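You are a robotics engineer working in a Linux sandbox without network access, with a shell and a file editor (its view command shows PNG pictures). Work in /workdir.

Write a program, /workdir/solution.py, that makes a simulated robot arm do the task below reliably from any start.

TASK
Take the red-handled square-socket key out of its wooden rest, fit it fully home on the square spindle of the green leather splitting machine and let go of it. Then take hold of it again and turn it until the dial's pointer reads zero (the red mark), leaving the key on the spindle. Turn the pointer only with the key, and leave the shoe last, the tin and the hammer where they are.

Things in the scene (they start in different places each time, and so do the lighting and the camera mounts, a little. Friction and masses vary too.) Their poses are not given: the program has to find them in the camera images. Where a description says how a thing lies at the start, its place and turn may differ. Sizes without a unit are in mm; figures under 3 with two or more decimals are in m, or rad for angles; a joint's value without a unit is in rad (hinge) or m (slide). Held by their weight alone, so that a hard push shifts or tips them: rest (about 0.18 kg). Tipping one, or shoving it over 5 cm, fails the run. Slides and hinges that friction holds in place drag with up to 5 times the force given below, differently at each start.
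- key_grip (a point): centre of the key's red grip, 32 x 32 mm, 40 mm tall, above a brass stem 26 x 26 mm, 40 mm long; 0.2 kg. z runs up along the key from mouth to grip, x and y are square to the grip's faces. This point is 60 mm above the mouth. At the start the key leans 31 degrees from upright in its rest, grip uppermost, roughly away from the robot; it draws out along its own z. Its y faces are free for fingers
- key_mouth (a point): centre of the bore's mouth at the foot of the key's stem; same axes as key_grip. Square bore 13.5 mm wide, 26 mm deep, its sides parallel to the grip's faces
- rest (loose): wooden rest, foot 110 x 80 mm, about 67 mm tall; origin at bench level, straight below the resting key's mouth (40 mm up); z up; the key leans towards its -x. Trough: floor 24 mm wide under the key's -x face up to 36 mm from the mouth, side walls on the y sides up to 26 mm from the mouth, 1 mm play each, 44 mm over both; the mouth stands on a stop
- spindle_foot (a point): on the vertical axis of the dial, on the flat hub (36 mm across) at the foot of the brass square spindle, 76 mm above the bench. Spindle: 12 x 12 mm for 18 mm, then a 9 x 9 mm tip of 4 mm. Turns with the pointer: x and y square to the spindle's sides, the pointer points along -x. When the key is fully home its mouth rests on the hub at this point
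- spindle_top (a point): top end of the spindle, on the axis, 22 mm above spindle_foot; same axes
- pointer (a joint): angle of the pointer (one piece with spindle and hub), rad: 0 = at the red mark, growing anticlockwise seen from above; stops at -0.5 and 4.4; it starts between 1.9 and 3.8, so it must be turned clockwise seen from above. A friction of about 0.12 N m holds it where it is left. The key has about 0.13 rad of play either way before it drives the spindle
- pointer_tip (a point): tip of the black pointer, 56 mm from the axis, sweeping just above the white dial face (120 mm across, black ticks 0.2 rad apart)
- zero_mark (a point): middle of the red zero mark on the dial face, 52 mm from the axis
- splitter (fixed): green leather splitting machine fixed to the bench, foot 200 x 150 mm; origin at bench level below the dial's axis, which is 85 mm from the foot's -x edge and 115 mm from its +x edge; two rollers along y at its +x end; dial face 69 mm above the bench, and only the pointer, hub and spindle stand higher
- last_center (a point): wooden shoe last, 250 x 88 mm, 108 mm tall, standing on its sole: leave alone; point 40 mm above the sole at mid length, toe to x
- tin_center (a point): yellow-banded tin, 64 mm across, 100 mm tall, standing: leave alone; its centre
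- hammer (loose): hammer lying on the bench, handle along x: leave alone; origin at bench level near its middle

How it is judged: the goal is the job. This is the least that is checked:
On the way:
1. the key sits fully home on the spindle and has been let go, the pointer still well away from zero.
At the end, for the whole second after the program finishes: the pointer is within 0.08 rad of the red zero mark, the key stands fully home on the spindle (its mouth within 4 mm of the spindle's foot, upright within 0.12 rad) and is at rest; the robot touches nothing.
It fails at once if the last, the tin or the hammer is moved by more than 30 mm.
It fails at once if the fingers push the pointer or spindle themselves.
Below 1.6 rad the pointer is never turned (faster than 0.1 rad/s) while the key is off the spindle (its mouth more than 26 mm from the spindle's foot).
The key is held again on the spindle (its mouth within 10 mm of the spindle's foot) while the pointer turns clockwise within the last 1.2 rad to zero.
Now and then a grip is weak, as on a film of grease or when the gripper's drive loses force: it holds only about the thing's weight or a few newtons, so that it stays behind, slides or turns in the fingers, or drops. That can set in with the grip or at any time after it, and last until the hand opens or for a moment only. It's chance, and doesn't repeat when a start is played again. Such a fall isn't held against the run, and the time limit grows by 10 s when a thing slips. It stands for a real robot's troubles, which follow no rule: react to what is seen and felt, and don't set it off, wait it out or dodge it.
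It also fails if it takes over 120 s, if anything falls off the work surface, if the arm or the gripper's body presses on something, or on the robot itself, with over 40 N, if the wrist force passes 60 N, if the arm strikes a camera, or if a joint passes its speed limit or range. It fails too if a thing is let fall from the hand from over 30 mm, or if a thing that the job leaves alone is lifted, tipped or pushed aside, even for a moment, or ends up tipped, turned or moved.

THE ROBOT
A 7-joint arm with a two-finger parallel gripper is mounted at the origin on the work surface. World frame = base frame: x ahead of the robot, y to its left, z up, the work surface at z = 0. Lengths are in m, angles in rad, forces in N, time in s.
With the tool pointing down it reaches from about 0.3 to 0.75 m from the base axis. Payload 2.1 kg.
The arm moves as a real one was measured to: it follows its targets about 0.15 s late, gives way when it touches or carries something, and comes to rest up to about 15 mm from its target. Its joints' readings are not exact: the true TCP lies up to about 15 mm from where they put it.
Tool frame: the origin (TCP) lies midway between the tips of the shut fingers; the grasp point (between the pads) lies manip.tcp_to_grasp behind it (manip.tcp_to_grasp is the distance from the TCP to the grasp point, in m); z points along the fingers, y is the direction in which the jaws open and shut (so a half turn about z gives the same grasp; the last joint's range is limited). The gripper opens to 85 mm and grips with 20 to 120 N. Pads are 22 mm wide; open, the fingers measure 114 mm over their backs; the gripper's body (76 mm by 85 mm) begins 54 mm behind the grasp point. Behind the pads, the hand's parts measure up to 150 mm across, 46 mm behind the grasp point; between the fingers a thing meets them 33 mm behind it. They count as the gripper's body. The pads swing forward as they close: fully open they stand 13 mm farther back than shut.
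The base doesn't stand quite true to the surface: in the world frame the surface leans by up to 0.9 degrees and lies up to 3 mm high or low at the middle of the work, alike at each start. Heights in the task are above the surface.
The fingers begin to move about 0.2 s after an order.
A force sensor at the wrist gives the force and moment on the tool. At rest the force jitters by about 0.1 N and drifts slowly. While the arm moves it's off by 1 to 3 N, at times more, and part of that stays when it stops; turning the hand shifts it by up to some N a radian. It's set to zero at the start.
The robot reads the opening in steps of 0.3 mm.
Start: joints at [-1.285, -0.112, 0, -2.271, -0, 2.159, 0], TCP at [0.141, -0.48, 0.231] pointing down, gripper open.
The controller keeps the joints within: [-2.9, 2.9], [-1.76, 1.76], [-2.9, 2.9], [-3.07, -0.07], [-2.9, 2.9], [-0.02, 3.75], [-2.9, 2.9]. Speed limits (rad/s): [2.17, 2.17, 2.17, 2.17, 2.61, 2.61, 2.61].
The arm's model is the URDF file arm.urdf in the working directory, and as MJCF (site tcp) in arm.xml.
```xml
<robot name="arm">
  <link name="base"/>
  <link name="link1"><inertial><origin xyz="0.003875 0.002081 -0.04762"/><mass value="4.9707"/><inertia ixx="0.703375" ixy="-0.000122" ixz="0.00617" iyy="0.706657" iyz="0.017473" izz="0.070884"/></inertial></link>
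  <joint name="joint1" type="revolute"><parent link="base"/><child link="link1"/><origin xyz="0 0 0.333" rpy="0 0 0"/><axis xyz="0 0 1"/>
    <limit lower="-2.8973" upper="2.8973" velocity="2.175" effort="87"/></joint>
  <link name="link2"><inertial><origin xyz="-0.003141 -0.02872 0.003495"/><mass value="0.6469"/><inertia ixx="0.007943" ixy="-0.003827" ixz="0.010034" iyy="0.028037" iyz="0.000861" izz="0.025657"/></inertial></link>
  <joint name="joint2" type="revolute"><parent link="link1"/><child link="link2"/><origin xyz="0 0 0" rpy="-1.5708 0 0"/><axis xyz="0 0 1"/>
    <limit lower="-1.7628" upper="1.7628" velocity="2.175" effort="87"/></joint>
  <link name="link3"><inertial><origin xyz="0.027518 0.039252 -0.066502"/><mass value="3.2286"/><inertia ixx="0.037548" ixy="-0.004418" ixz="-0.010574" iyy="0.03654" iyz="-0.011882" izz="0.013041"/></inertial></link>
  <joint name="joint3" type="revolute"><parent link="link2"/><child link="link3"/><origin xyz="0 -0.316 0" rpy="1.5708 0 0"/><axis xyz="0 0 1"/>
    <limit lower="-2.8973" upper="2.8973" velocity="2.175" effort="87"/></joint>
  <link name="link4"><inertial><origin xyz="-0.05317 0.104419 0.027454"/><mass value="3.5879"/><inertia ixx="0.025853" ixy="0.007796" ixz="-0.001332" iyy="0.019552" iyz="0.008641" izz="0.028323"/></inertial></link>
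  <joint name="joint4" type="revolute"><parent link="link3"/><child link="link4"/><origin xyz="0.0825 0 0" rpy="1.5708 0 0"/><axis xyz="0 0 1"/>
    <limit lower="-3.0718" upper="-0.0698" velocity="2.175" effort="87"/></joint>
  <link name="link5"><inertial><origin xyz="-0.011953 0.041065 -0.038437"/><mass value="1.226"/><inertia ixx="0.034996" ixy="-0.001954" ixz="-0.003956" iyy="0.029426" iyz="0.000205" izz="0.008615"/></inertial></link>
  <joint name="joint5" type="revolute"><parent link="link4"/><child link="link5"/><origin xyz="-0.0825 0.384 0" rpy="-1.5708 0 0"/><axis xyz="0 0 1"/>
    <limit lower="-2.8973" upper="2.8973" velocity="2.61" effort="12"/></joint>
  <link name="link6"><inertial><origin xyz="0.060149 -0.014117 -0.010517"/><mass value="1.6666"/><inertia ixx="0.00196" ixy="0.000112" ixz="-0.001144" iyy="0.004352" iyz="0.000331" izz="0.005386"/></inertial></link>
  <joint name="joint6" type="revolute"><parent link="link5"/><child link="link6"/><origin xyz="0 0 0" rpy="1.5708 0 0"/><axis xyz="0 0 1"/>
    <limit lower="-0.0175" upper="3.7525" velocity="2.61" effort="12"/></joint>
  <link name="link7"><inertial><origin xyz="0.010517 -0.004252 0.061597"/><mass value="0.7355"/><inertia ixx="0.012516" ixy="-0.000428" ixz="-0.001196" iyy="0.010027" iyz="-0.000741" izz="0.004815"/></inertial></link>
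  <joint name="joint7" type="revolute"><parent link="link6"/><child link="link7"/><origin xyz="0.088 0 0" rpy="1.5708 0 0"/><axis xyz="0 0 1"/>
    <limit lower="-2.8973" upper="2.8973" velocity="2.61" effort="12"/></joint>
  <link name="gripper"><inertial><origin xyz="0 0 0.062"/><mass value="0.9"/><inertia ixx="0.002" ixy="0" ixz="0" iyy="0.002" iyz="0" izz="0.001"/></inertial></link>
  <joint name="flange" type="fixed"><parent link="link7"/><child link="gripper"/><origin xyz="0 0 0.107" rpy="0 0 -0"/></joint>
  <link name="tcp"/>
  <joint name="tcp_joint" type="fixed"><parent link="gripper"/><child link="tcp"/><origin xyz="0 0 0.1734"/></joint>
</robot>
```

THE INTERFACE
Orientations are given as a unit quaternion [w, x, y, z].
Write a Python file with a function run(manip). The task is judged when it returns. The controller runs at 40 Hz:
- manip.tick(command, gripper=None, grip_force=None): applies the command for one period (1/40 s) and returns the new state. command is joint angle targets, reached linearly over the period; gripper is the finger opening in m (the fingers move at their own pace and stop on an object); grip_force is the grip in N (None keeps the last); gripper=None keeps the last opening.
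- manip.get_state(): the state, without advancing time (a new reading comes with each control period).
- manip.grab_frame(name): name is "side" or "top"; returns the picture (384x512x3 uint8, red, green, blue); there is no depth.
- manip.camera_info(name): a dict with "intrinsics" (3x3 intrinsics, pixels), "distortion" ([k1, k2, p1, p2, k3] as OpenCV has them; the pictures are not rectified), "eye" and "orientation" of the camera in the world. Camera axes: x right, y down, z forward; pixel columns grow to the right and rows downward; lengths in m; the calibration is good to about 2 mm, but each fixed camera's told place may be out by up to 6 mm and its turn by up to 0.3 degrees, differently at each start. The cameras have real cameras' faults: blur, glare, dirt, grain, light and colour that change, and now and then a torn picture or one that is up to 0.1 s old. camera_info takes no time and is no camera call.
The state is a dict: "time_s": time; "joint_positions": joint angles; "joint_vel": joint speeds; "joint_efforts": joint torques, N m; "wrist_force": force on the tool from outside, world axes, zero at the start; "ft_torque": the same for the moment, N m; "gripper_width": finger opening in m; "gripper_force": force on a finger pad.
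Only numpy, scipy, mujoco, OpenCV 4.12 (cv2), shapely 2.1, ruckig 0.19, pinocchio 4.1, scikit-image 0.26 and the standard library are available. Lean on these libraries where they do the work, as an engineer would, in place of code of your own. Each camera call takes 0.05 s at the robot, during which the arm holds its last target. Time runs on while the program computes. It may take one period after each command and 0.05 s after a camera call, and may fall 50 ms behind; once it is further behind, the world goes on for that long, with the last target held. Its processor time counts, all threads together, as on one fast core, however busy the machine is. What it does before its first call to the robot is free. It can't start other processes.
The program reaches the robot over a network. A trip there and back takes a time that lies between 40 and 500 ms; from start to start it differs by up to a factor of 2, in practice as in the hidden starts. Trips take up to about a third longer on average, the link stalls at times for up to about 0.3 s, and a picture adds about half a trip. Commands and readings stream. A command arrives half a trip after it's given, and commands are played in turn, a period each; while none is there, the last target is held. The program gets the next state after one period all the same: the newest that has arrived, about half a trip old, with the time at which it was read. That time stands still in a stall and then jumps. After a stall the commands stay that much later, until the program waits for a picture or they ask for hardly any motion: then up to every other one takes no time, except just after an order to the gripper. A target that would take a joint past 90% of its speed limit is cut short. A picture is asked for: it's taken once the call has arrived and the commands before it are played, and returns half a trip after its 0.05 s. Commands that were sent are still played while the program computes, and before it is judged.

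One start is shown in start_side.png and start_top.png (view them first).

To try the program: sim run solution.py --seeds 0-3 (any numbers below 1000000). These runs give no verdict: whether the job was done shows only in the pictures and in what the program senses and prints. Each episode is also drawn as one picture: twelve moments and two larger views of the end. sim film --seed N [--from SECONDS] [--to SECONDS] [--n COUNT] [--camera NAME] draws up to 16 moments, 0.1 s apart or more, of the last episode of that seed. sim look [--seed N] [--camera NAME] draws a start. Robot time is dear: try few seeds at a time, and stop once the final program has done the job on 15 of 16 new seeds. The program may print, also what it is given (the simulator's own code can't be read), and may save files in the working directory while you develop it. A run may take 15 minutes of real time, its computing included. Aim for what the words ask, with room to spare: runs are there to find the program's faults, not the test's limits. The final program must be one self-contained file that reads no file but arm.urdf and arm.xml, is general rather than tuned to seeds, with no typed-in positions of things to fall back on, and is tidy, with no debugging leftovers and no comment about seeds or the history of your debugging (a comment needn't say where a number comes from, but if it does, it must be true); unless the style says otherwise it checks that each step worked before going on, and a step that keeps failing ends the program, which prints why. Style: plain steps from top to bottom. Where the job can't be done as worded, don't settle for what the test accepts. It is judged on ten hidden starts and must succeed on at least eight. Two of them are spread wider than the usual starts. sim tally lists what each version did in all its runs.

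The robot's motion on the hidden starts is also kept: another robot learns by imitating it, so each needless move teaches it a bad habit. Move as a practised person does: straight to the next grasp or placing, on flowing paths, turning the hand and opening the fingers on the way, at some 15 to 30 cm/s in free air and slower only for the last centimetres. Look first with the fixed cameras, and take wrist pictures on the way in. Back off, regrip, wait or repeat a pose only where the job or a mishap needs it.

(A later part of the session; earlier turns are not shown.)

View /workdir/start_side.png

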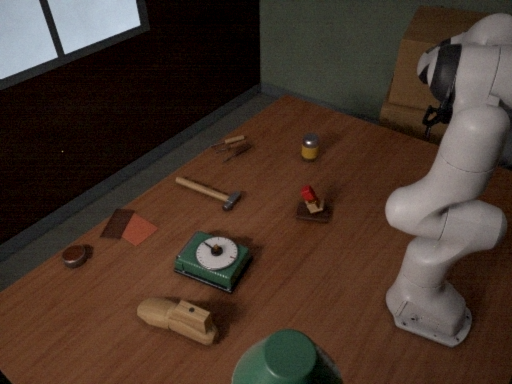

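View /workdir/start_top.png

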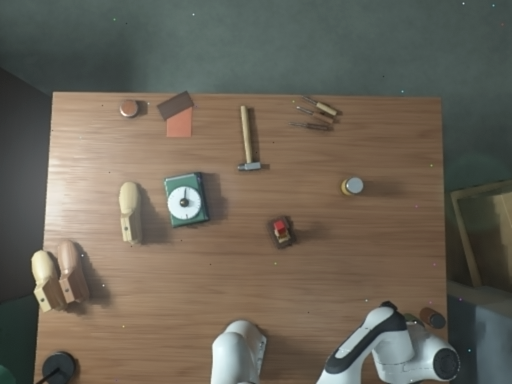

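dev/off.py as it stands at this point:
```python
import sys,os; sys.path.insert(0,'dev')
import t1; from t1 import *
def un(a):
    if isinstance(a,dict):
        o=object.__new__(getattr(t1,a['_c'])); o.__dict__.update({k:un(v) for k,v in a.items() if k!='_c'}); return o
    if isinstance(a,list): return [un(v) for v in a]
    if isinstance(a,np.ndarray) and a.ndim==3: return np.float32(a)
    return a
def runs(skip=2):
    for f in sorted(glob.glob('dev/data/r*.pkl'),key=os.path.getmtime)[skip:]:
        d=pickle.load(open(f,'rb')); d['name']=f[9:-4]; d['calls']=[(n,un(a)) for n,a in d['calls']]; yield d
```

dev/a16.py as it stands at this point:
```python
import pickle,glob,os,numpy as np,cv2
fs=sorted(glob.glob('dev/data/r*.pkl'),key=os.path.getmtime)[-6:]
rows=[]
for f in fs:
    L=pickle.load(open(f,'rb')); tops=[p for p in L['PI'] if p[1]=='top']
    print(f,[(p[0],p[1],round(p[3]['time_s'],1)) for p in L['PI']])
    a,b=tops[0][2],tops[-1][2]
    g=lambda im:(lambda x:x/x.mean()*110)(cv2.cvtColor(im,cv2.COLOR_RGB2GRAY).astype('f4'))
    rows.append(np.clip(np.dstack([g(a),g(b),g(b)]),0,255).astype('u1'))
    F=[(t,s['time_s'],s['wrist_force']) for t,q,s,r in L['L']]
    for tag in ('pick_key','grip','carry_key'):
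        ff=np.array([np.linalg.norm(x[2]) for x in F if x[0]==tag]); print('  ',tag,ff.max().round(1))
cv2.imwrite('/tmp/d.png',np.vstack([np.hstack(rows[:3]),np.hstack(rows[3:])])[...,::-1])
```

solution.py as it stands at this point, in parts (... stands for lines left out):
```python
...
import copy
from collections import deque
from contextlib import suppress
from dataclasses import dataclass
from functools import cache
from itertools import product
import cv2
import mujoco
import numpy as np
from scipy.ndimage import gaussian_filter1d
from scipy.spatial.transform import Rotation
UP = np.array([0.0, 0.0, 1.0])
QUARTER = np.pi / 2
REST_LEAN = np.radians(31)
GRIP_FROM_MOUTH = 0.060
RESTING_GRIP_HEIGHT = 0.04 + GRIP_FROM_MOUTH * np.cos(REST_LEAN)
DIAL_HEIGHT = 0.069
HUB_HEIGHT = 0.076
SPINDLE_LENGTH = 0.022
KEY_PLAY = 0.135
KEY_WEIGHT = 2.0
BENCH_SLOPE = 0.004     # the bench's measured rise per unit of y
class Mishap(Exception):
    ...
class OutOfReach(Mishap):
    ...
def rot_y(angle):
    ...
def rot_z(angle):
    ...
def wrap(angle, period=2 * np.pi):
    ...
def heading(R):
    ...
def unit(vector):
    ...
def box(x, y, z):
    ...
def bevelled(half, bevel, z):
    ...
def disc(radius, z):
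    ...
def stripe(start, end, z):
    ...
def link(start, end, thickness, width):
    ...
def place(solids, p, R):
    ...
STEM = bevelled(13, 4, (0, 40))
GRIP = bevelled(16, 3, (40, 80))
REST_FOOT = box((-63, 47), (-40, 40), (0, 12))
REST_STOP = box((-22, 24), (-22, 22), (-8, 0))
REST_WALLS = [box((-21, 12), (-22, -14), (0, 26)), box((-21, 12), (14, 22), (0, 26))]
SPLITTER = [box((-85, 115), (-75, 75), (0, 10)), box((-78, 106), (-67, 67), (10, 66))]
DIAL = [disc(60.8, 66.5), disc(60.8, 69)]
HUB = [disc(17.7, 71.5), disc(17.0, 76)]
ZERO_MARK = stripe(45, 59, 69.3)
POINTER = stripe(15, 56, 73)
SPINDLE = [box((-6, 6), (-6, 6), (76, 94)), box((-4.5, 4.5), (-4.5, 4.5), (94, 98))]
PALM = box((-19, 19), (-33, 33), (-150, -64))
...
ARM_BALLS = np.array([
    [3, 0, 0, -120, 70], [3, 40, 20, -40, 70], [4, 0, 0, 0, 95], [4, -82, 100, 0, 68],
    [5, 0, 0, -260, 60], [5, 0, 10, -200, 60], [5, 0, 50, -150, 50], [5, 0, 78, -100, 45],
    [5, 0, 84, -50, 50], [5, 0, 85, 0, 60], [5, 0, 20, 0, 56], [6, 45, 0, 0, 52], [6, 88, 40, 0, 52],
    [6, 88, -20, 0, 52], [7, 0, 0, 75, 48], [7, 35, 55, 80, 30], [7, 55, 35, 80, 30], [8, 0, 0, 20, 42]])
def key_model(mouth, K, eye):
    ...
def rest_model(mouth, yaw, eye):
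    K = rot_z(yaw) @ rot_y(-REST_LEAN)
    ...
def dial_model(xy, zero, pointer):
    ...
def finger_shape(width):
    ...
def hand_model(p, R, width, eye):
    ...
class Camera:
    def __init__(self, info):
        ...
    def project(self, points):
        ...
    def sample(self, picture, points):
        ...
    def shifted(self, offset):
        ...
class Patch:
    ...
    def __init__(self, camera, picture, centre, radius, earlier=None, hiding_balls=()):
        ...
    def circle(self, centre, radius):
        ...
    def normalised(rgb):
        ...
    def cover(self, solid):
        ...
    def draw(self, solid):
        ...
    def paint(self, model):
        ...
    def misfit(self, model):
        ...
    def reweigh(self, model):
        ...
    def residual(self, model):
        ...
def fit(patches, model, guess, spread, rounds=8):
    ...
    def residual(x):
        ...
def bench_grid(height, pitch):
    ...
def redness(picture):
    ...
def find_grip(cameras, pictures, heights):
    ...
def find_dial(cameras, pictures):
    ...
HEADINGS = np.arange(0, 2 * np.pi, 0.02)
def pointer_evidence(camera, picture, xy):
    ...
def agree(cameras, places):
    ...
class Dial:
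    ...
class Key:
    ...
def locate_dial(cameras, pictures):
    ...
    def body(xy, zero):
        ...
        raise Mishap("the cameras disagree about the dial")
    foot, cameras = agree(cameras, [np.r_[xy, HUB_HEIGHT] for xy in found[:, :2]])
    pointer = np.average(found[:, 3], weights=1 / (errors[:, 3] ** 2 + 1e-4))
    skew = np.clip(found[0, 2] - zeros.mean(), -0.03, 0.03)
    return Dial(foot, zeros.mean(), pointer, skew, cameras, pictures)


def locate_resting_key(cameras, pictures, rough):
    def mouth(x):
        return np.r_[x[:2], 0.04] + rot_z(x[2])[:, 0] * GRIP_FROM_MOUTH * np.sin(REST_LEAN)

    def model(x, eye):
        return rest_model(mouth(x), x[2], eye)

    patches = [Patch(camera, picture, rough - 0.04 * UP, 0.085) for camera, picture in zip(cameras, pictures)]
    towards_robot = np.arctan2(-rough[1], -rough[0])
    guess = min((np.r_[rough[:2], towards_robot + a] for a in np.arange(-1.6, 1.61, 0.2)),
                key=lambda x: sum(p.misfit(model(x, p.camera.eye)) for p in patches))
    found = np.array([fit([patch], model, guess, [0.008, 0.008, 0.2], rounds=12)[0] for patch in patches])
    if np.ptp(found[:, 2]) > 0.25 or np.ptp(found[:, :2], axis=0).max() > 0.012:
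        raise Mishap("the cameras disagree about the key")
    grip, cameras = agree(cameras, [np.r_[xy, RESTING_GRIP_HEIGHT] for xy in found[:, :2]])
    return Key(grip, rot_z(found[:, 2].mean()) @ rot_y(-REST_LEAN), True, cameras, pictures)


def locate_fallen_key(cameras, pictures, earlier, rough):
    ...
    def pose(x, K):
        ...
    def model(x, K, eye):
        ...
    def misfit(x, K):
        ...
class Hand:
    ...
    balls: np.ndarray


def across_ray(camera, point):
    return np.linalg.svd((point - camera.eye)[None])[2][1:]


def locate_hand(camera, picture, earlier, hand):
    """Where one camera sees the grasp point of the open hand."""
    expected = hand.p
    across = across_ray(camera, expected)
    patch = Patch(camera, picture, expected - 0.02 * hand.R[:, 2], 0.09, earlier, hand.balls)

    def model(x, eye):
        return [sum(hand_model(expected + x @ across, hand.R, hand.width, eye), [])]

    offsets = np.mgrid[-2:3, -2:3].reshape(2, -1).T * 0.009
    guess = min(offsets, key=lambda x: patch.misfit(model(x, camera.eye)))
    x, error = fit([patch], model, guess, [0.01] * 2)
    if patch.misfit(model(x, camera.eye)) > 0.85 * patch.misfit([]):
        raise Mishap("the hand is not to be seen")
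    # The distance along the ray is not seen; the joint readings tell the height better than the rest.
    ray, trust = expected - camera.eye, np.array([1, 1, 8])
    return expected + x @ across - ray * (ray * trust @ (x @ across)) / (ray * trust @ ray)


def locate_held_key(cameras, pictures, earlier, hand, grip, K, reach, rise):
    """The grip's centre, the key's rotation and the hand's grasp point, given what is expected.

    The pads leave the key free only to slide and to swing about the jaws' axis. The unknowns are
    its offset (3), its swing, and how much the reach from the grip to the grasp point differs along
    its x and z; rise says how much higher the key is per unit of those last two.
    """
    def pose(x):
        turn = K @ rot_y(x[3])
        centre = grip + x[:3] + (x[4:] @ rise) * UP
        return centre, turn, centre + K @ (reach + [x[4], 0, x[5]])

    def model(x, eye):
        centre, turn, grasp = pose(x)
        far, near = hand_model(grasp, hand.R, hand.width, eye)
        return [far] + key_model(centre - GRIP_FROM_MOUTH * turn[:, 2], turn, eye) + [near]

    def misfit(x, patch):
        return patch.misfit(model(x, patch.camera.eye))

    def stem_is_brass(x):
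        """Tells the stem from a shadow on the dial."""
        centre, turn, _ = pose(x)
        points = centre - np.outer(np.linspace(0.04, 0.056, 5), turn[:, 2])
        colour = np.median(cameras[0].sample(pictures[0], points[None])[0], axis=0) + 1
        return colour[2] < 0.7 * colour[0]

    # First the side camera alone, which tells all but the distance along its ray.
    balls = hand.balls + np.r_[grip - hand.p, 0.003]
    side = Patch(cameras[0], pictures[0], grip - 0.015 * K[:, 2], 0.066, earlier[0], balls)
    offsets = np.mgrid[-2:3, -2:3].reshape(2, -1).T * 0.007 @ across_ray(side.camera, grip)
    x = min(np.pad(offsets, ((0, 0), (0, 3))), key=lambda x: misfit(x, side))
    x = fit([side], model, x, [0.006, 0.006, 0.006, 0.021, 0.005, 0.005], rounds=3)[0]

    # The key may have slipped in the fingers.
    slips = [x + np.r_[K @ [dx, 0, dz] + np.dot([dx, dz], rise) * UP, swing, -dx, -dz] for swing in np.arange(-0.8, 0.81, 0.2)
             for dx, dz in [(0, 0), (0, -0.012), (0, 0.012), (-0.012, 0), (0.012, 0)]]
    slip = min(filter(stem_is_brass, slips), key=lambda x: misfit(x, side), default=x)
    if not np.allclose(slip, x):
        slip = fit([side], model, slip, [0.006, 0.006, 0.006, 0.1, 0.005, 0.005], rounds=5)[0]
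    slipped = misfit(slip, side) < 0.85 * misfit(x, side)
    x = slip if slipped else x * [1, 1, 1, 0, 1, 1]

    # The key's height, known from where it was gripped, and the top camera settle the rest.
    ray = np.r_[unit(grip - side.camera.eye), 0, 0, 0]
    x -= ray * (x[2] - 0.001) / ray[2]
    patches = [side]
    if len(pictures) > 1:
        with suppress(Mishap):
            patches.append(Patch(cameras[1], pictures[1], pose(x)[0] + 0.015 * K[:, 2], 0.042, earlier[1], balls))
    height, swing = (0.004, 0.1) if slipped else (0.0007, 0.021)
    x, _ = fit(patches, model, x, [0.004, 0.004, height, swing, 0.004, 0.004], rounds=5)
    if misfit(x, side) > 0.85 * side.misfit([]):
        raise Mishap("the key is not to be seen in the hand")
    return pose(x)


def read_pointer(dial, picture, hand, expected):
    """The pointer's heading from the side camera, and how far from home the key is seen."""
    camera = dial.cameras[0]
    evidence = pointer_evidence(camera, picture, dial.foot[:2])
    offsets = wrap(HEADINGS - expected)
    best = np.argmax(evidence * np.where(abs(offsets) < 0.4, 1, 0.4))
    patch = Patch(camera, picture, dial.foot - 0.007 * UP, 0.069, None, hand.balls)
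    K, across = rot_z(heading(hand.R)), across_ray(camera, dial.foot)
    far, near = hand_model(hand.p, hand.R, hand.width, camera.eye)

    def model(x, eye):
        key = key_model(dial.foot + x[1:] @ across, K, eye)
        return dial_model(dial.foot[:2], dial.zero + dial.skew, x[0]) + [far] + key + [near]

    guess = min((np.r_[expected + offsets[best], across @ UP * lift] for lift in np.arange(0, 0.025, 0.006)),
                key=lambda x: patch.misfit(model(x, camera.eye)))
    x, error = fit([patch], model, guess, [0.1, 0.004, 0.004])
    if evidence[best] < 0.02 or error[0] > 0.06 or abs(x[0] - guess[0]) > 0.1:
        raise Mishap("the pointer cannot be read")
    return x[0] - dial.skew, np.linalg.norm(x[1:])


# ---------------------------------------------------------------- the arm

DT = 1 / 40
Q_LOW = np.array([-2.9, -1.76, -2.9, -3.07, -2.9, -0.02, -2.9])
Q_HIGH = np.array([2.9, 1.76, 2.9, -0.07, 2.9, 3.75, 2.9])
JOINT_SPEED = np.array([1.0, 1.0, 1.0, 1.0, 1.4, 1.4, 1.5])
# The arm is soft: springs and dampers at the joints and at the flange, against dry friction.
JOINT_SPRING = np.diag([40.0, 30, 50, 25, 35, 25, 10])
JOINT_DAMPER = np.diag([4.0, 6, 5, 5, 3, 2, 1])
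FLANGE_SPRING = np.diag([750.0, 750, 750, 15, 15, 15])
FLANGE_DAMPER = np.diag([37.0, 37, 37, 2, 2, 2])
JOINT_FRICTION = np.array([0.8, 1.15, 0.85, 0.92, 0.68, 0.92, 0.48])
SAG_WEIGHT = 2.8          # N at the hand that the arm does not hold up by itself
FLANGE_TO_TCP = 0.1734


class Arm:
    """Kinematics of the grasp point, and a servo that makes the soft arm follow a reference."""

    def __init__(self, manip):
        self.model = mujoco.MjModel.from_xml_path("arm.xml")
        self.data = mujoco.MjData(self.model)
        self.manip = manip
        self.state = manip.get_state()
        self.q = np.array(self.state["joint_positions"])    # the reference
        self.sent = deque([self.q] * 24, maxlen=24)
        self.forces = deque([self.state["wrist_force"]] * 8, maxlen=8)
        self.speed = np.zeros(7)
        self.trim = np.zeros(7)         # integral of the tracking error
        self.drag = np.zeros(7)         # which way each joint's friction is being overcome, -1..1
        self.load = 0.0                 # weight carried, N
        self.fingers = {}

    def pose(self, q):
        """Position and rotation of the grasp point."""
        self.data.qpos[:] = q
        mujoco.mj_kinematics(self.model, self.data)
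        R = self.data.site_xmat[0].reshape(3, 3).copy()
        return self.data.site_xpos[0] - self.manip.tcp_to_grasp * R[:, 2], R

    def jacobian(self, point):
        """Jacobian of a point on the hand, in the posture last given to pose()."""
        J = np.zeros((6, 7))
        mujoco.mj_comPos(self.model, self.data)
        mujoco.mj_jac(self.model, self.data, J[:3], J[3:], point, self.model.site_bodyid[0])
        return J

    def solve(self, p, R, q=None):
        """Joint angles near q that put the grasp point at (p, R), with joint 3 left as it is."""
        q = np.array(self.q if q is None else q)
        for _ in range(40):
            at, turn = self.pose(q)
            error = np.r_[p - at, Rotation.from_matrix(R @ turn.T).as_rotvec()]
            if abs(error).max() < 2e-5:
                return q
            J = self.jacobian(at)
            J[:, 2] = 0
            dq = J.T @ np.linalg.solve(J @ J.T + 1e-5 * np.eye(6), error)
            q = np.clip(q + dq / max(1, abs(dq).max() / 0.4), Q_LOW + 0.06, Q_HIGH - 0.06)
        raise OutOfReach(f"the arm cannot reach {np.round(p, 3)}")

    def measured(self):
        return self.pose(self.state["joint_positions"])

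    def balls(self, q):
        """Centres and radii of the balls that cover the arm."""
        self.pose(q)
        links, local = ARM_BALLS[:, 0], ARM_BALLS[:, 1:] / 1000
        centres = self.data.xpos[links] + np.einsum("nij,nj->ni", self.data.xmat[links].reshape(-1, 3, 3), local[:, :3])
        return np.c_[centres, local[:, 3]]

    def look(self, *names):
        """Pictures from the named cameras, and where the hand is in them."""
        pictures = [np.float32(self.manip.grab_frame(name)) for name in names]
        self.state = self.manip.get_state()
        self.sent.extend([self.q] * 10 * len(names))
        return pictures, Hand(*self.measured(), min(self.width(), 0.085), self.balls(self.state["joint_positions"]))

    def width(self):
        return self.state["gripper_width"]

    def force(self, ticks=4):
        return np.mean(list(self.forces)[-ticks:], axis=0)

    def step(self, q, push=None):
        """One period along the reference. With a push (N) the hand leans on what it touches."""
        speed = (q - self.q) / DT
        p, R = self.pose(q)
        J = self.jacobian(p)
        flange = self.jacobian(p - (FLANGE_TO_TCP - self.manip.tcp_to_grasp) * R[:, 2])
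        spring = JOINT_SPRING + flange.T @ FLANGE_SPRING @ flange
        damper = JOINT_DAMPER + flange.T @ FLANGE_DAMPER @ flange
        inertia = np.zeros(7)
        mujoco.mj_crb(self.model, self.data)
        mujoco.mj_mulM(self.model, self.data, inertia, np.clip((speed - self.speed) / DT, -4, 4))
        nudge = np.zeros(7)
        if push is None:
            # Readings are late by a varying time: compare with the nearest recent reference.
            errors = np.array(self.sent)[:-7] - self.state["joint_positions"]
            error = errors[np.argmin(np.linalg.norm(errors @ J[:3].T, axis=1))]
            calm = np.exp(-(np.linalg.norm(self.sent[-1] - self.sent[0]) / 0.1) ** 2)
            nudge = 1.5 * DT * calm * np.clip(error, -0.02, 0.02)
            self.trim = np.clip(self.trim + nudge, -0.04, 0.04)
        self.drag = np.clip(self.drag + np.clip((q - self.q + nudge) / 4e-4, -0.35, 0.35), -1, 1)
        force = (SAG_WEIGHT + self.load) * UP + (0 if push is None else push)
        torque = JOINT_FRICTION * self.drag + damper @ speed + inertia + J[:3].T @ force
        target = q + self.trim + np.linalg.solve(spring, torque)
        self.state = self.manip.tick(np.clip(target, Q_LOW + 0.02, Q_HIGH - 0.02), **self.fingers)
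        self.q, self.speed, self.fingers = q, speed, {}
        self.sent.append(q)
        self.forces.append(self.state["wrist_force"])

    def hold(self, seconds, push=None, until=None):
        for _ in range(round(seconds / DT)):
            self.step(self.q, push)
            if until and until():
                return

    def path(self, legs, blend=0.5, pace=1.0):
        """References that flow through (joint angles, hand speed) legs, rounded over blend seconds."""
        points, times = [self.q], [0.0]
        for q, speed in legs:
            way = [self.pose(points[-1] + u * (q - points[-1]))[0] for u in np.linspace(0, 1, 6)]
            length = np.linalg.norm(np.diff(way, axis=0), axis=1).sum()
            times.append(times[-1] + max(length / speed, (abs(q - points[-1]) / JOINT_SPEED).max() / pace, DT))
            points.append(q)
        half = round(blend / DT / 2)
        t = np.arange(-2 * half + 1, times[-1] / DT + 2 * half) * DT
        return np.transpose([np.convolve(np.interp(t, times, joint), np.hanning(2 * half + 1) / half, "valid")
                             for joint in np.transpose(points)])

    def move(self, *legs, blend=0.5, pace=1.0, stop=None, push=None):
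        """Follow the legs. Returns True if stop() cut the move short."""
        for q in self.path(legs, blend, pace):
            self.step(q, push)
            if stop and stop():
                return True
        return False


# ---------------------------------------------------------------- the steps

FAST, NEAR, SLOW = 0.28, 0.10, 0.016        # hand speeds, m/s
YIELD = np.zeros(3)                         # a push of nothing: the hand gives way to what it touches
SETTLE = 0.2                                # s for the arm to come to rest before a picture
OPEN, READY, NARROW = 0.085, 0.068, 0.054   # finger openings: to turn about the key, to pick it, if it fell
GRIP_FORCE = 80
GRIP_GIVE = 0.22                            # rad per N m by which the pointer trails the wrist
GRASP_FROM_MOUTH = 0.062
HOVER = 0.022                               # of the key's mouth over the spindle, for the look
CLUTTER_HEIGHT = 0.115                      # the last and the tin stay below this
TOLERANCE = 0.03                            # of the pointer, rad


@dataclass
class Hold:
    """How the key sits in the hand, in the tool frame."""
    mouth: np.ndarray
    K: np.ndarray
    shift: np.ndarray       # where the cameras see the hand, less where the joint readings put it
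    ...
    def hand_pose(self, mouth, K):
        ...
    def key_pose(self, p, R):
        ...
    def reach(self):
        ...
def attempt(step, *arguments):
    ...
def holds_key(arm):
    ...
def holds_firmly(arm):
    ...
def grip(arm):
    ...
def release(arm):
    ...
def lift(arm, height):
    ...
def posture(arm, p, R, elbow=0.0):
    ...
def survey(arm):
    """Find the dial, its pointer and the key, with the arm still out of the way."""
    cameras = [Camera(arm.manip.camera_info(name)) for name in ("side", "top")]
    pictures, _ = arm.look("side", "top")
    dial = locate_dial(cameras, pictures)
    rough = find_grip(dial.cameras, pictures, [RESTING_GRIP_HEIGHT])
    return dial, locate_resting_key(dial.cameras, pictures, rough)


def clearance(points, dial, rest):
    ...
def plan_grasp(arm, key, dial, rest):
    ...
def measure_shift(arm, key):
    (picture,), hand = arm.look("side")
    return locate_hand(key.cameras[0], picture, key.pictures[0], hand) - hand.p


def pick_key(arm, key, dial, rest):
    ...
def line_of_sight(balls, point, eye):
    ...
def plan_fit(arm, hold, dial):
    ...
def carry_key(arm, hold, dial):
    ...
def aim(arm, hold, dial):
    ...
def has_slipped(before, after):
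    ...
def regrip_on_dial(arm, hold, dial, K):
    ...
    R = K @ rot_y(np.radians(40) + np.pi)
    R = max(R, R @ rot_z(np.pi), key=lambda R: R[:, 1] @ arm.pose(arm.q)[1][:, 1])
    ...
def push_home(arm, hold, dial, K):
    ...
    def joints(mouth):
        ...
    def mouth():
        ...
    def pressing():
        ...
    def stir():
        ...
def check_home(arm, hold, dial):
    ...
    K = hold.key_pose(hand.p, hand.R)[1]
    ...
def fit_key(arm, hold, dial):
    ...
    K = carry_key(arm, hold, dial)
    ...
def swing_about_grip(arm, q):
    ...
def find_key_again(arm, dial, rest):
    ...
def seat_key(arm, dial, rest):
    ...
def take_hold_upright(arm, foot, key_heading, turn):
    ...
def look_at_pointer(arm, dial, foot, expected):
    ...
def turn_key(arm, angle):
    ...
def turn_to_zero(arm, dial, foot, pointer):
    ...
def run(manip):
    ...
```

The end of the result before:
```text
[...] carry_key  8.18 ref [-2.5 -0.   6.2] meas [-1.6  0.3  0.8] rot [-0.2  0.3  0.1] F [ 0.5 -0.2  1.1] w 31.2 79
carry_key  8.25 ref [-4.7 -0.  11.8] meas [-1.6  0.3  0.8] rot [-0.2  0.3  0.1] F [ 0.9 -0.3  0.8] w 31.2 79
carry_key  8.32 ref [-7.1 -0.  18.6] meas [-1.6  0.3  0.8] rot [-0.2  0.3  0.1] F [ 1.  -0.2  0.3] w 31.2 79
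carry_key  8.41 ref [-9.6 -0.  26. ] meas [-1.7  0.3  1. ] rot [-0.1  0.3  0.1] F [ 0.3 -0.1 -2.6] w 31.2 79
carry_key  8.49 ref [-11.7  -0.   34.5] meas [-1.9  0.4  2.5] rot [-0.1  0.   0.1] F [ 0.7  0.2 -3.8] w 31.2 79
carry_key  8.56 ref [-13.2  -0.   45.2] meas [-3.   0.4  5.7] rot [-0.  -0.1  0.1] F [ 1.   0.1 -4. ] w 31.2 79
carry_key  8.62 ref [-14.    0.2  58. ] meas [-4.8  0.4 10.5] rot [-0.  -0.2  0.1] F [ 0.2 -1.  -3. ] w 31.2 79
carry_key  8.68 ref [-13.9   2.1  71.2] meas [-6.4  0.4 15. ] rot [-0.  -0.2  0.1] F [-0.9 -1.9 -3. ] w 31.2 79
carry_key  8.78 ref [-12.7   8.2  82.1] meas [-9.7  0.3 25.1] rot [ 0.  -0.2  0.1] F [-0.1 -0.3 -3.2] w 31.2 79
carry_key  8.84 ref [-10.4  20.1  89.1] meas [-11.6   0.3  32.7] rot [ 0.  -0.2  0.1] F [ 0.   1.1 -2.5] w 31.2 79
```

```bash
cd /workdir && cat > dev/a19.py <<'E'
import pickle,glob,os,sys,numpy as np,cv2
sys.path.insert(0,'.'); import solution as S
np.set_printoptions(precision=1,suppress=True,linewidth=160)
def un(a):
    if isinstance(a,dict) and '_c' in a:
        o=object.__new__(getattr(S,a['_c'])); o.__dict__.update({k:un(v) for k,v in a.items() if k!='_c'}); return o
    if isinstance(a,list): return [un(v) for v in a]
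    if isinstance(a,np.ndarray) and a.dtype==np.uint8: return np.float32(a)
    return a
fs=sorted(glob.glob('dev/data/r*.pkl'),key=os.path.getmtime)[-30:]
for f in fs:
    D=pickle.load(open(f,'rb')); L=D['L']; 
    try:
        i0=[i for i,x in enumerate(L) if x[0] in('grip','close_fingers')][0]
        a=un([a for n,a in D['calls'] if n=='locate_hand'][0]); sh=S.locate_hand(*a)-a[3].p
        b=un([a for n,a in D['calls'] if n=='locate_held_key'][0]); c,K,g=S.locate_held_key(*b)
    except Exception as e: print(f,repr(e)); continue
    w=[1000*s['gripper_width'] for t,q,s,r in L[i0:i0+45] if s['gripper_force']>0.3]
    ray=S.unit(a[3].p-a[0].eye)
    print(f[9:20],'first touch w %.0f'%w[0],'at',1000*a[3].p,'shift',1000*sh,'later',1000*(g-b[3].p),'ray',10*ray,'jaw',10*a[3].R[:,1])
E
OMP_NUM_THREADS=1 python dev/a19.py
```

```text
dev/data/r8524255149.pkl TypeError('locate_hand() takes 4 positional arguments but 5 were given')
dev/data/r8524257549.pkl TypeError('locate_hand() takes 4 positional arguments but 5 were given')
dev/data/r8524273482.pkl TypeError('locate_hand() takes 4 positional arguments but 5 were given')
dev/data/r8524382866.pkl TypeError('locate_hand() takes 4 positional arguments but 5 were given')
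dev/data/r8972121695.pkl TypeError('locate_hand() takes 4 positional arguments but 5 were given')
dev/data/r8973008133.pkl TypeError('locate_hand() takes 4 positional arguments but 5 were given')
dev/data/r8972987741.pkl TypeError('locate_hand() takes 4 positional arguments but 5 were given')
dev/data/r8973077798.pkl TypeError('locate_hand() takes 4 positional arguments but 5 were given')
dev/data/r9030534978.pkl TypeError('locate_hand() takes 4 positional arguments but 5 were given')
dev/data/r9026997644.pkl IndexError('list index out of range')
r9342531650 first touch w 34 at [606.8 -82.6 146.1] shift [-8.9  7.3 -1.8] later [-6.9  4.5  1.2] ray [ 4.8 -6.3 -6.1] jaw [ 2.3 -9.7  0. ]
r9342298173 first touch w 33 at [ 436.4 -159.   146.2] shift [-6.7  4.2 -1. ] later [-7.2  1.6  2.9] ray [ 3.6 -6.8 -6.4] jaw [-5.7 -8.2 -0. ]
r9342205228 first touch w 31 at [598.9 110.6 146.2] shift [-11.    9.1  -1.9] later [-6.9 12.9  2.2] ray [ 5.  -5.4 -6.8] jaw [-7.1 -7.1 -0. ]
r9341623885 first touch w 32 at [ 508.4 -290.4  146.2] shift [-7.7 -1.4 -0.4] later [-12.6  -4.4   1.9] ray [ 3.7 -7.2 -5.9] jaw [-4.3 -9.   0. ]
r9406732250 first touch w 36 at [589.1 254.3 146.2] shift [-5.8  3.6 -0.8] later [-0.1  5.6  0.8] ray [ 5.4 -4.5 -7.2] jaw [-3.7 -9.3 -0. ]
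r9399200999 first touch w 32 at [466.6 285.8 146.3] shift [-7.9  1.9 -0.8] later [1.7 4.7 0.2] ray [ 4.7 -4.5 -7.6] jaw [ -0.3 -10.   -0. ]
r9679513676 first touch w 42 at [674.1 239.  146.6] shift [-6.1  0.9 -0.7] later [-8.5  8.2  1.7] ray [ 5.9 -4.4 -6.8] jaw [ 6.1 -7.9  0. ]
r9776588500 first touch w 40 at [ 624.3 -263.1  146.7] shift [-8.9  8.3 -2.1] later [-9.1  2.2 -0.2] ray [ 4.5 -6.9 -5.7] jaw [ -0.3 -10.    0. ]
r9840129401 first touch w 52 at [574.8  70.7 146.2] shift [ -3.8 -12.4   0.9] later [-8.1  0.1  4.4] ray [ 4.9 -5.6 -6.7] jaw [ 3.6 -9.3  0. ]
dev/data/r9915320693.pkl IndexError('list index out of range')
dev/data/r97944466.pkl IndexError('list index out of range')
dev/data/r97920291.pkl IndexError('list index out of range')
r96479202.p first touch w 34 at [453.7 240.7 146.1] shift [-9.1 -3.8 -0.4] later [-2.2  3.5  4.3] ray [ 4.6 -4.8 -7.4] jaw [-6.2 -7.8 -0. ]
r192349319. first touch w 33 at [478.2 143.3 146.2] shift [-6.8  5.9 -1.1] later [-0.6 11.7 -0.4] ray [ 4.3 -5.4 -7.2] jaw [ 5.  -8.7  0. ]
r968530449. first touch w 32 at [555.2 179.1 146.3] shift [-8.8 -0.4 -0.7] later [-9.3  5.5  3.6] ray [ 5.  -5.  -7.1] jaw [ 2.9 -9.6  0. ]
r968539070. first touch w 31 at [ 627.1 -210.4  146.6] shift [-8.2 11.  -2.4] later [-5.   2.9 -0.9] ray [ 4.6 -6.7 -5.8] jaw [-2.7 -9.6  0. ]
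r968423714. first touch w 31 at [451.3 146.8 146.1] shift [-7.2 -5.3 -0.1] later [-3.  -0.4  0.9] ray [ 4.5 -5.3 -7.2] jaw [ 3.3 -9.4  0. ]
r968209102. first touch w 36 at [624.7 -59.  146.2] shift [-6.8  3.2 -1.1] later [-4.2  1.  -1.5] ray [ 5.  -6.  -6.3] jaw [ 2.4 -9.7  0. ]
r1022160939 first touch w 60 at [ 488.9 -271.3  146.2] shift [-5.4 -6.   0.5] later [-11.8  -3.6  -1.3] ray [ 3.7 -7.1 -6. ] jaw [ 3.4 -9.4  0. ]
r1019408369 first touch w 31 at [527.9 262.4 146.1] shift [-10.4   1.7  -1. ] later [-6.6  5.9 -1.4] ray [ 5.  -4.6 -7.3] jaw [-1.5 -9.9 -0. ]
```

```bash
cd /workdir && cat > dev/a20.py <<'E'
exec(open('dev/a19.py').read().split("fs=sorted")[0])
rows=[]
for n in sys.argv[1:]:
    D=pickle.load(open(glob.glob('dev/data/%s*.pkl'%n)[0],'rb'))
    cam,pic,ear,hand=un([a for n,a in D['calls'] if n=='locate_hand'][0]); g=S.locate_hand(cam,pic,ear,hand)
    ka=un([a for n,a in D['calls'] if n=='locate_resting_key'][0]); key=S.locate_resting_key(*ka)
    print(n,'cam shifts',[1000*(c.eye-np.array(D['info'][k]['eye'])) for c,k in zip(key.cameras,('side','top'))],[1000*(c.eye-np.array(D['info'][k]['eye'])) for c,k in zip(ka[0],('side','top'))])
    u,v=cam.project(hand.p).astype(int); k=5;r=50
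    def crop(im): return cv2.resize(np.clip(im[v-r:v+r,u-r:u+r]*(110/im[v-r:v+r,u-r:u+r].mean()),0,255).astype('u1'),None,fx=k,fy=k,interpolation=cv2.INTER_CUBIC)
    a=crop(pic); b=a.copy(); c=crop(ear)
    for im,sol in ((b,sum(S.hand_model(g,hand.R,hand.width,cam.eye),[])),(c,S.rest_model(key.grip-.06*key.K[:,2],S.heading(key.K),cam.eye))):
      for s in sol:
        cv2.polylines(im,[np.int32(((cam.project(f)-[u-r,v-r]+.5)*k)) for f in s],True,(0,255,0),1)
    rows.append(np.hstack([a,b,c]))
cv2.imwrite('/tmp/d.png',np.vstack(rows)[...,::-1])
E
OMP_NUM_THREADS=1 python dev/a20.py r1022160939 r9840129401 r968539070
```

View /tmp/d.png

```text
r1022160939 cam shifts [array([-1.5, -0.7,  0. ]), array([1.5, 0.7, 0. ])] [array([-2.5, -1.3,  0. ]), array([2.5, 1.3, 0. ])]
r9840129401 cam shifts [array([-5.1, -0.4,  0. ]), array([5.1, 0.4, 0. ])] [array([-5.2,  0.1,  0. ]), array([ 5.2, -0.1,  0. ])]
r968539070 cam shifts [array([8.3, 0.1, 0. ]), array([-8.3, -0.1,  0. ])] [array([7.9, 1.9, 0. ]), array([-7.9, -1.9,  0. ])]
```

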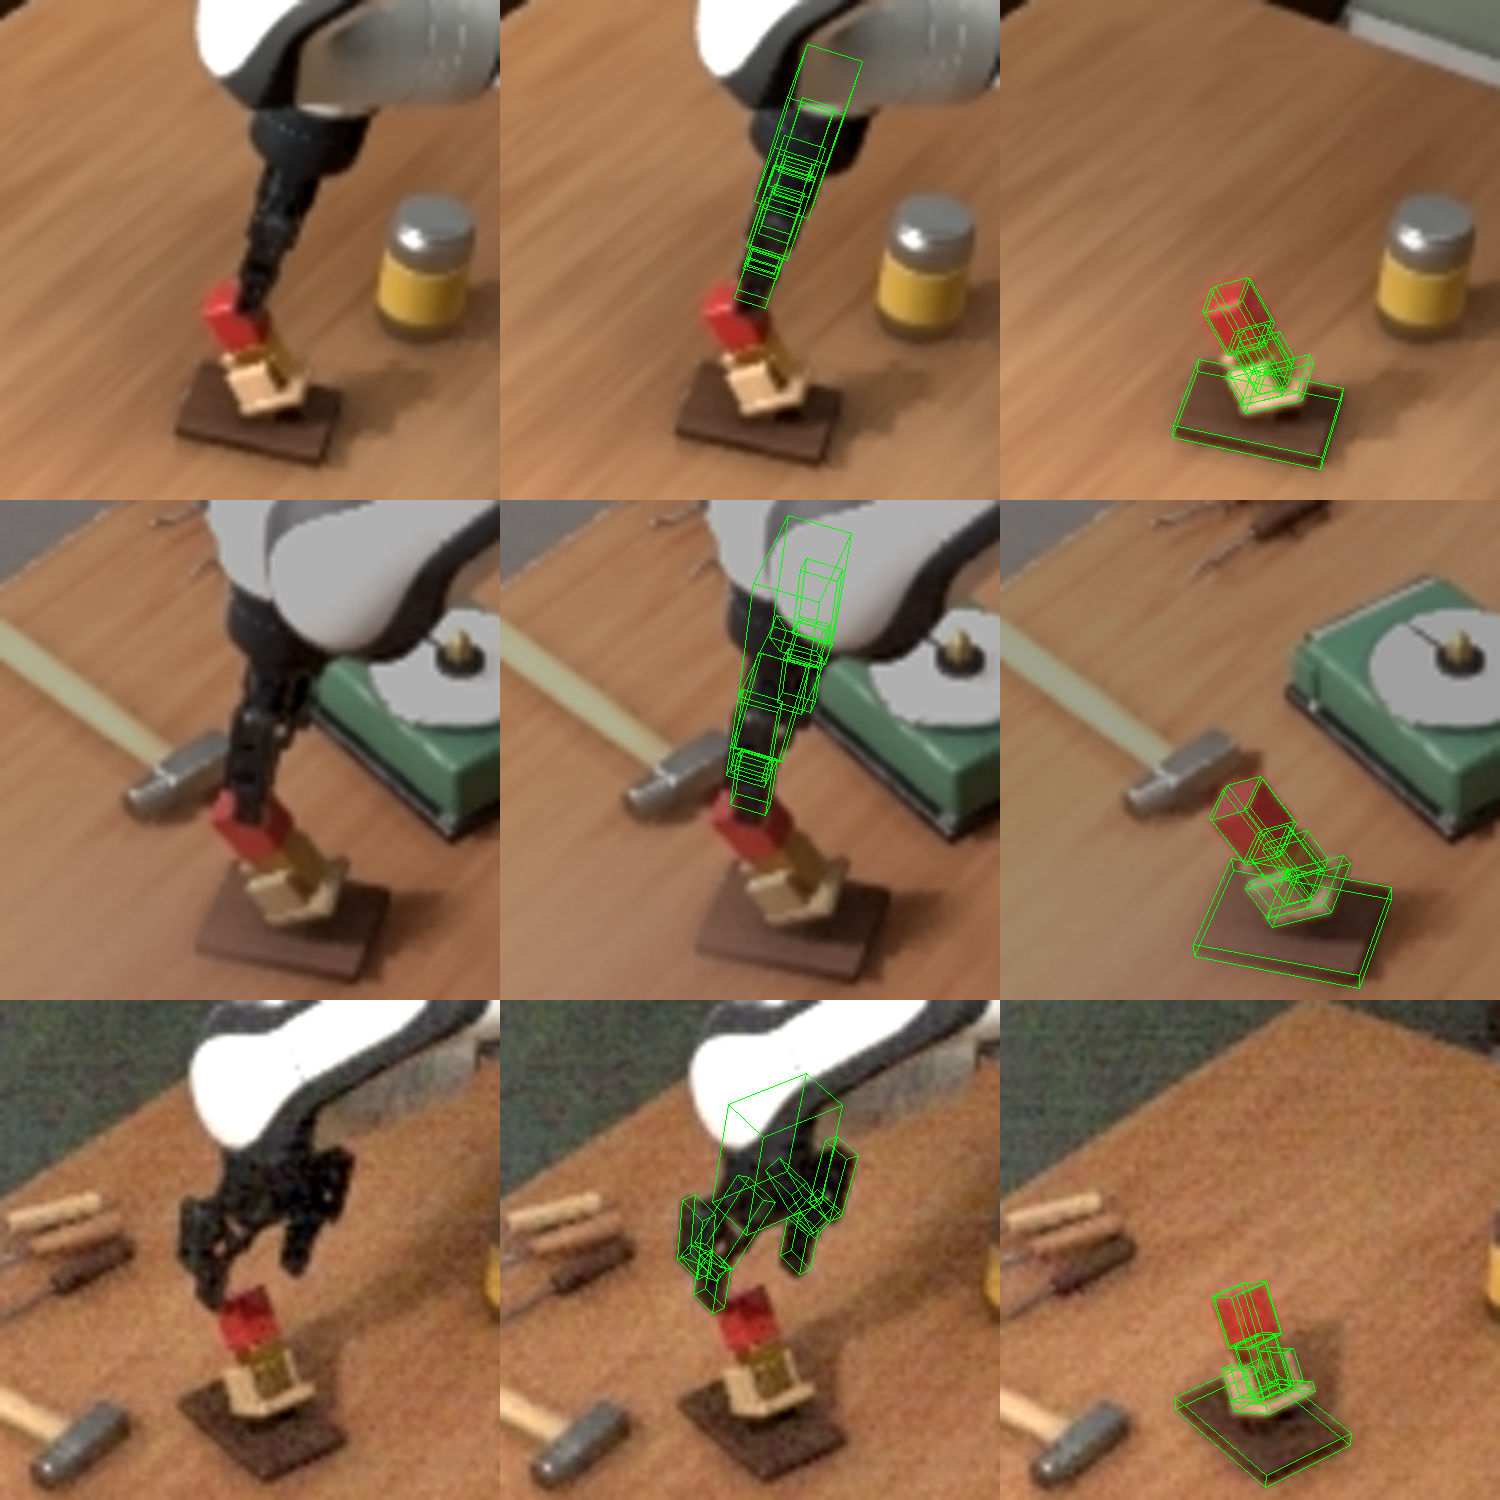

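```bash
cd /workdir && cat > dev/a21.py <<'E'
exec(open('dev/a19.py').read().split("fs=sorted")[0])
from solution import *
def drum(r,z):
    return bevelled(r,r*0.586,z)
def loc(camera,picture,earlier,hand,back=.02,rad=.09,base=None):
    expected = hand.p
    across = across_ray(camera, expected)
    patch = Patch(camera, picture, expected - back * hand.R[:, 2], rad, earlier, hand.balls)
    def model(x, eye):
        p=expected + x @ across
        return [sum(hand_model(p, hand.R, hand.width, eye), [])+([] if base is None else place([base],p,hand.R))]
    offsets = np.mgrid[-2:3, -2:3].reshape(2, -1).T * 0.009
    guess = min(offsets, key=lambda x: patch.misfit(model(x, camera.eye)))
    x, error = fit([patch], model, guess, [0.01] * 2)
    ray, trust = expected - camera.eye, np.array([1, 1, 8])
    return x @ across - ray * (ray * trust @ (x @ across)) / (ray * trust @ ray), patch.misfit(model(x, camera.eye))/patch.misfit([]),error
V=dict(now={},small=dict(back=0,rad=.06),small2=dict(back=0,rad=.05),b115=dict(base=drum(36,(-155,-115))),b105=dict(base=drum(36,(-155,-105))),b125=dict(base=drum(36,(-155,-125))))
print(list(V))
if __name__=='__main__':
  for f in sorted(glob.glob('dev/data/r*.pkl'),key=os.path.getmtime)[-20:]:
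    D=pickle.load(open(f,'rb')); L=D['L']
    for a in [un(a) for n,a in D['calls'] if n=='locate_hand']:
        if len(a)!=4: continue
        r=[loc(*a,**v) for v in V.values()]
        print(f[9:19],' | '.join('%5.1f %5.1f %.2f'%(1000*x[0][0],1000*x[0][1],x[1]) for x in r),'err',1000*r[1][2])
E
OMP_NUM_THREADS=1 python dev/a21.py
```

```text
['now', 'small', 'small2', 'b115', 'b105', 'b125']
r934253165  -8.9   7.3 0.44 |  -8.7   7.1 0.48 |  -8.5   6.8 0.54 |  -8.9   7.6 0.43 |  -8.0   6.9 0.44 |  -9.1   7.4 0.44 err [0.3 0.4]
r934229817  -6.7   4.2 0.34 |  -6.4   4.0 0.46 |  -6.5   4.2 0.47 |  -6.7   4.2 0.34 |  -6.7   4.2 0.34 |  -6.7   4.2 0.34 err [0.2 0.2]
r934220522 -11.0   9.1 0.33 | -10.9   9.6 0.34 | -11.1   9.7 0.21 | -11.0   9.1 0.32 | -11.1   9.1 0.32 | -11.0   9.2 0.32 err [0.2 0.2]
r934162388  -7.7  -1.4 0.31 |  -7.2  -1.7 0.45 |  -7.6  -1.4 0.54 |  -7.7  -1.4 0.31 |  -7.7  -1.4 0.31 |  -7.7  -1.4 0.31 err [0.2 0.3]
r940673225  -5.8   3.6 0.17 |  -5.9   3.6 0.26 |  -6.4   3.4 0.17 |  -5.8   3.6 0.17 |  -5.9   3.5 0.17 |  -5.8   3.6 0.17 err [0.1 0.1]
r939920099  -7.9   1.9 0.40 |  -8.1   1.7 0.43 |  -7.9   0.9 0.61 |  -7.9   1.9 0.40 |  -7.9   1.8 0.40 |  -7.9   1.9 0.40 err [0.2 0.2]
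r967951367  -6.1   0.9 0.26 |   2.1  -7.7 0.25 |   2.8  -8.3 0.26 |  -6.8   1.7 0.27 |  -6.6   1.4 0.25 |  -6.1   0.9 0.26 err [0.2 0.4]
r967951367  -4.5  -0.8 0.29 |   3.0  -7.9 0.25 |   3.1  -8.0 0.26 |  -8.3   3.1 0.30 |  -6.0   0.8 0.28 |  -4.5  -0.8 0.29 err [0.2 0.4]
r977658850  -8.9   8.3 0.37 |  -8.9   8.9 0.49 |  -8.8   9.1 0.59 |  -8.8   8.4 0.37 |  -8.9   8.3 0.38 |  -8.8   8.4 0.36 err [0.3 0.3]
r984012940  -3.8 -12.4 0.33 |  -4.3 -11.6 0.32 |  -6.2  -8.3 0.35 |  -3.8 -12.4 0.33 |  -3.8 -12.4 0.33 |  -3.8 -12.4 0.33 err [0.3 0.5]
r991532069  -6.0   5.2 0.52 |  -6.1   5.3 0.45 |  -5.9   4.4 0.50 |  -6.9   7.2 0.53 |  -4.7   3.0 0.50 |  -6.1   5.5 0.52 err [0.3 0.5]
r97944466.  -7.9  -1.3 0.30 |  -7.3  -1.5 0.44 |  -7.7  -1.2 0.53 |  -7.9  -1.3 0.30 |  -7.9  -1.3 0.30 |  -7.9  -1.3 0.30 err [0.2 0.2]
r97920291.  -5.1   2.7 0.16 |  -5.1   2.9 0.23 |  -5.9   2.9 0.16 |  -5.5   2.8 0.16 |  -5.6   2.7 0.16 |  -5.3   2.8 0.16 err [0.1 0.1]
r96479202.  -9.1  -3.8 0.32 |  -8.8  -3.4 0.35 |  -7.4  -2.1 0.31 |  -9.1  -3.8 0.32 |  -9.1  -3.8 0.32 |  -9.1  -3.8 0.32 err [0.2 0.1]
r96479202.  -5.9   5.1 0.29 |  -4.9   5.4 0.40 |  -5.3   5.9 0.44 |  -5.8   5.1 0.29 |  -5.8   5.2 0.29 |  -5.9   5.1 0.29 err [0.1 0.2]
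r192349319  -6.8   5.9 0.39 |  -0.1  -5.1 0.25 |  -0.2  -5.0 0.26 |  -7.6   7.2 0.32 |  -5.5   4.1 0.30 |  -7.5   6.9 0.39 err [0.2 0.3]
r192349319  -0.5  12.9 0.52 |  -1.5  14.3 0.72 |  24.4 -25.5 0.86 |  -0.5  12.9 0.52 |  -0.5  12.9 0.52 |  -0.5  12.9 0.52 err [0.2 0.2]
r968530449  -8.8  -0.4 0.22 |  -8.7  -0.8 0.25 |  -9.0  -0.9 0.32 |  -8.8  -0.4 0.22 |  -8.8  -0.4 0.22 |  -8.8  -0.4 0.22 err [0.2 0.2]
r968539070  -8.2  11.0 0.28 |  -7.8  11.3 0.44 |  -7.9  11.9 0.50 |  -8.2  11.0 0.28 |  -8.2  11.0 0.28 |  -8.2  11.0 0.28 err [0.2 0.3]
r968423714  -7.2  -5.3 0.26 |  -7.0  -5.5 0.23 |  -7.1  -5.4 0.24 |  -7.3  -5.1 0.26 |  -6.5  -6.4 0.25 |  -7.2  -5.3 0.26 err [0.2 0.2]
r968209102  -6.8   3.2 0.38 |  -6.3   2.7 0.43 |  -6.2   2.7 0.47 |  -6.7   3.2 0.38 |  -6.1   2.5 0.39 |  -6.8   3.2 0.38 err [0.3 0.4]
r968209102  -6.7   3.6 0.41 |  -6.4   3.5 0.45 |  -6.3   3.5 0.50 |  -6.6   3.6 0.41 |  -6.0   3.1 0.42 |  -6.7   3.6 0.41 err [0.3 0.4]
r102216093  -5.4  -6.0 0.33 |  -4.9  -7.3 0.25 |  -4.3  -8.6 0.26 |  -5.8  -4.9 0.33 |  -7.3  -0.1 0.29 |  -5.4  -6.0 0.33 err [0.3 0.5]
r101940836 -10.4   1.7 0.17 | -10.4   1.8 0.28 | -10.4   1.8 0.39 | -10.4   1.7 0.17 | -10.4   1.7 0.17 | -10.4   1.7 0.17 err [0.1 0.1]
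```

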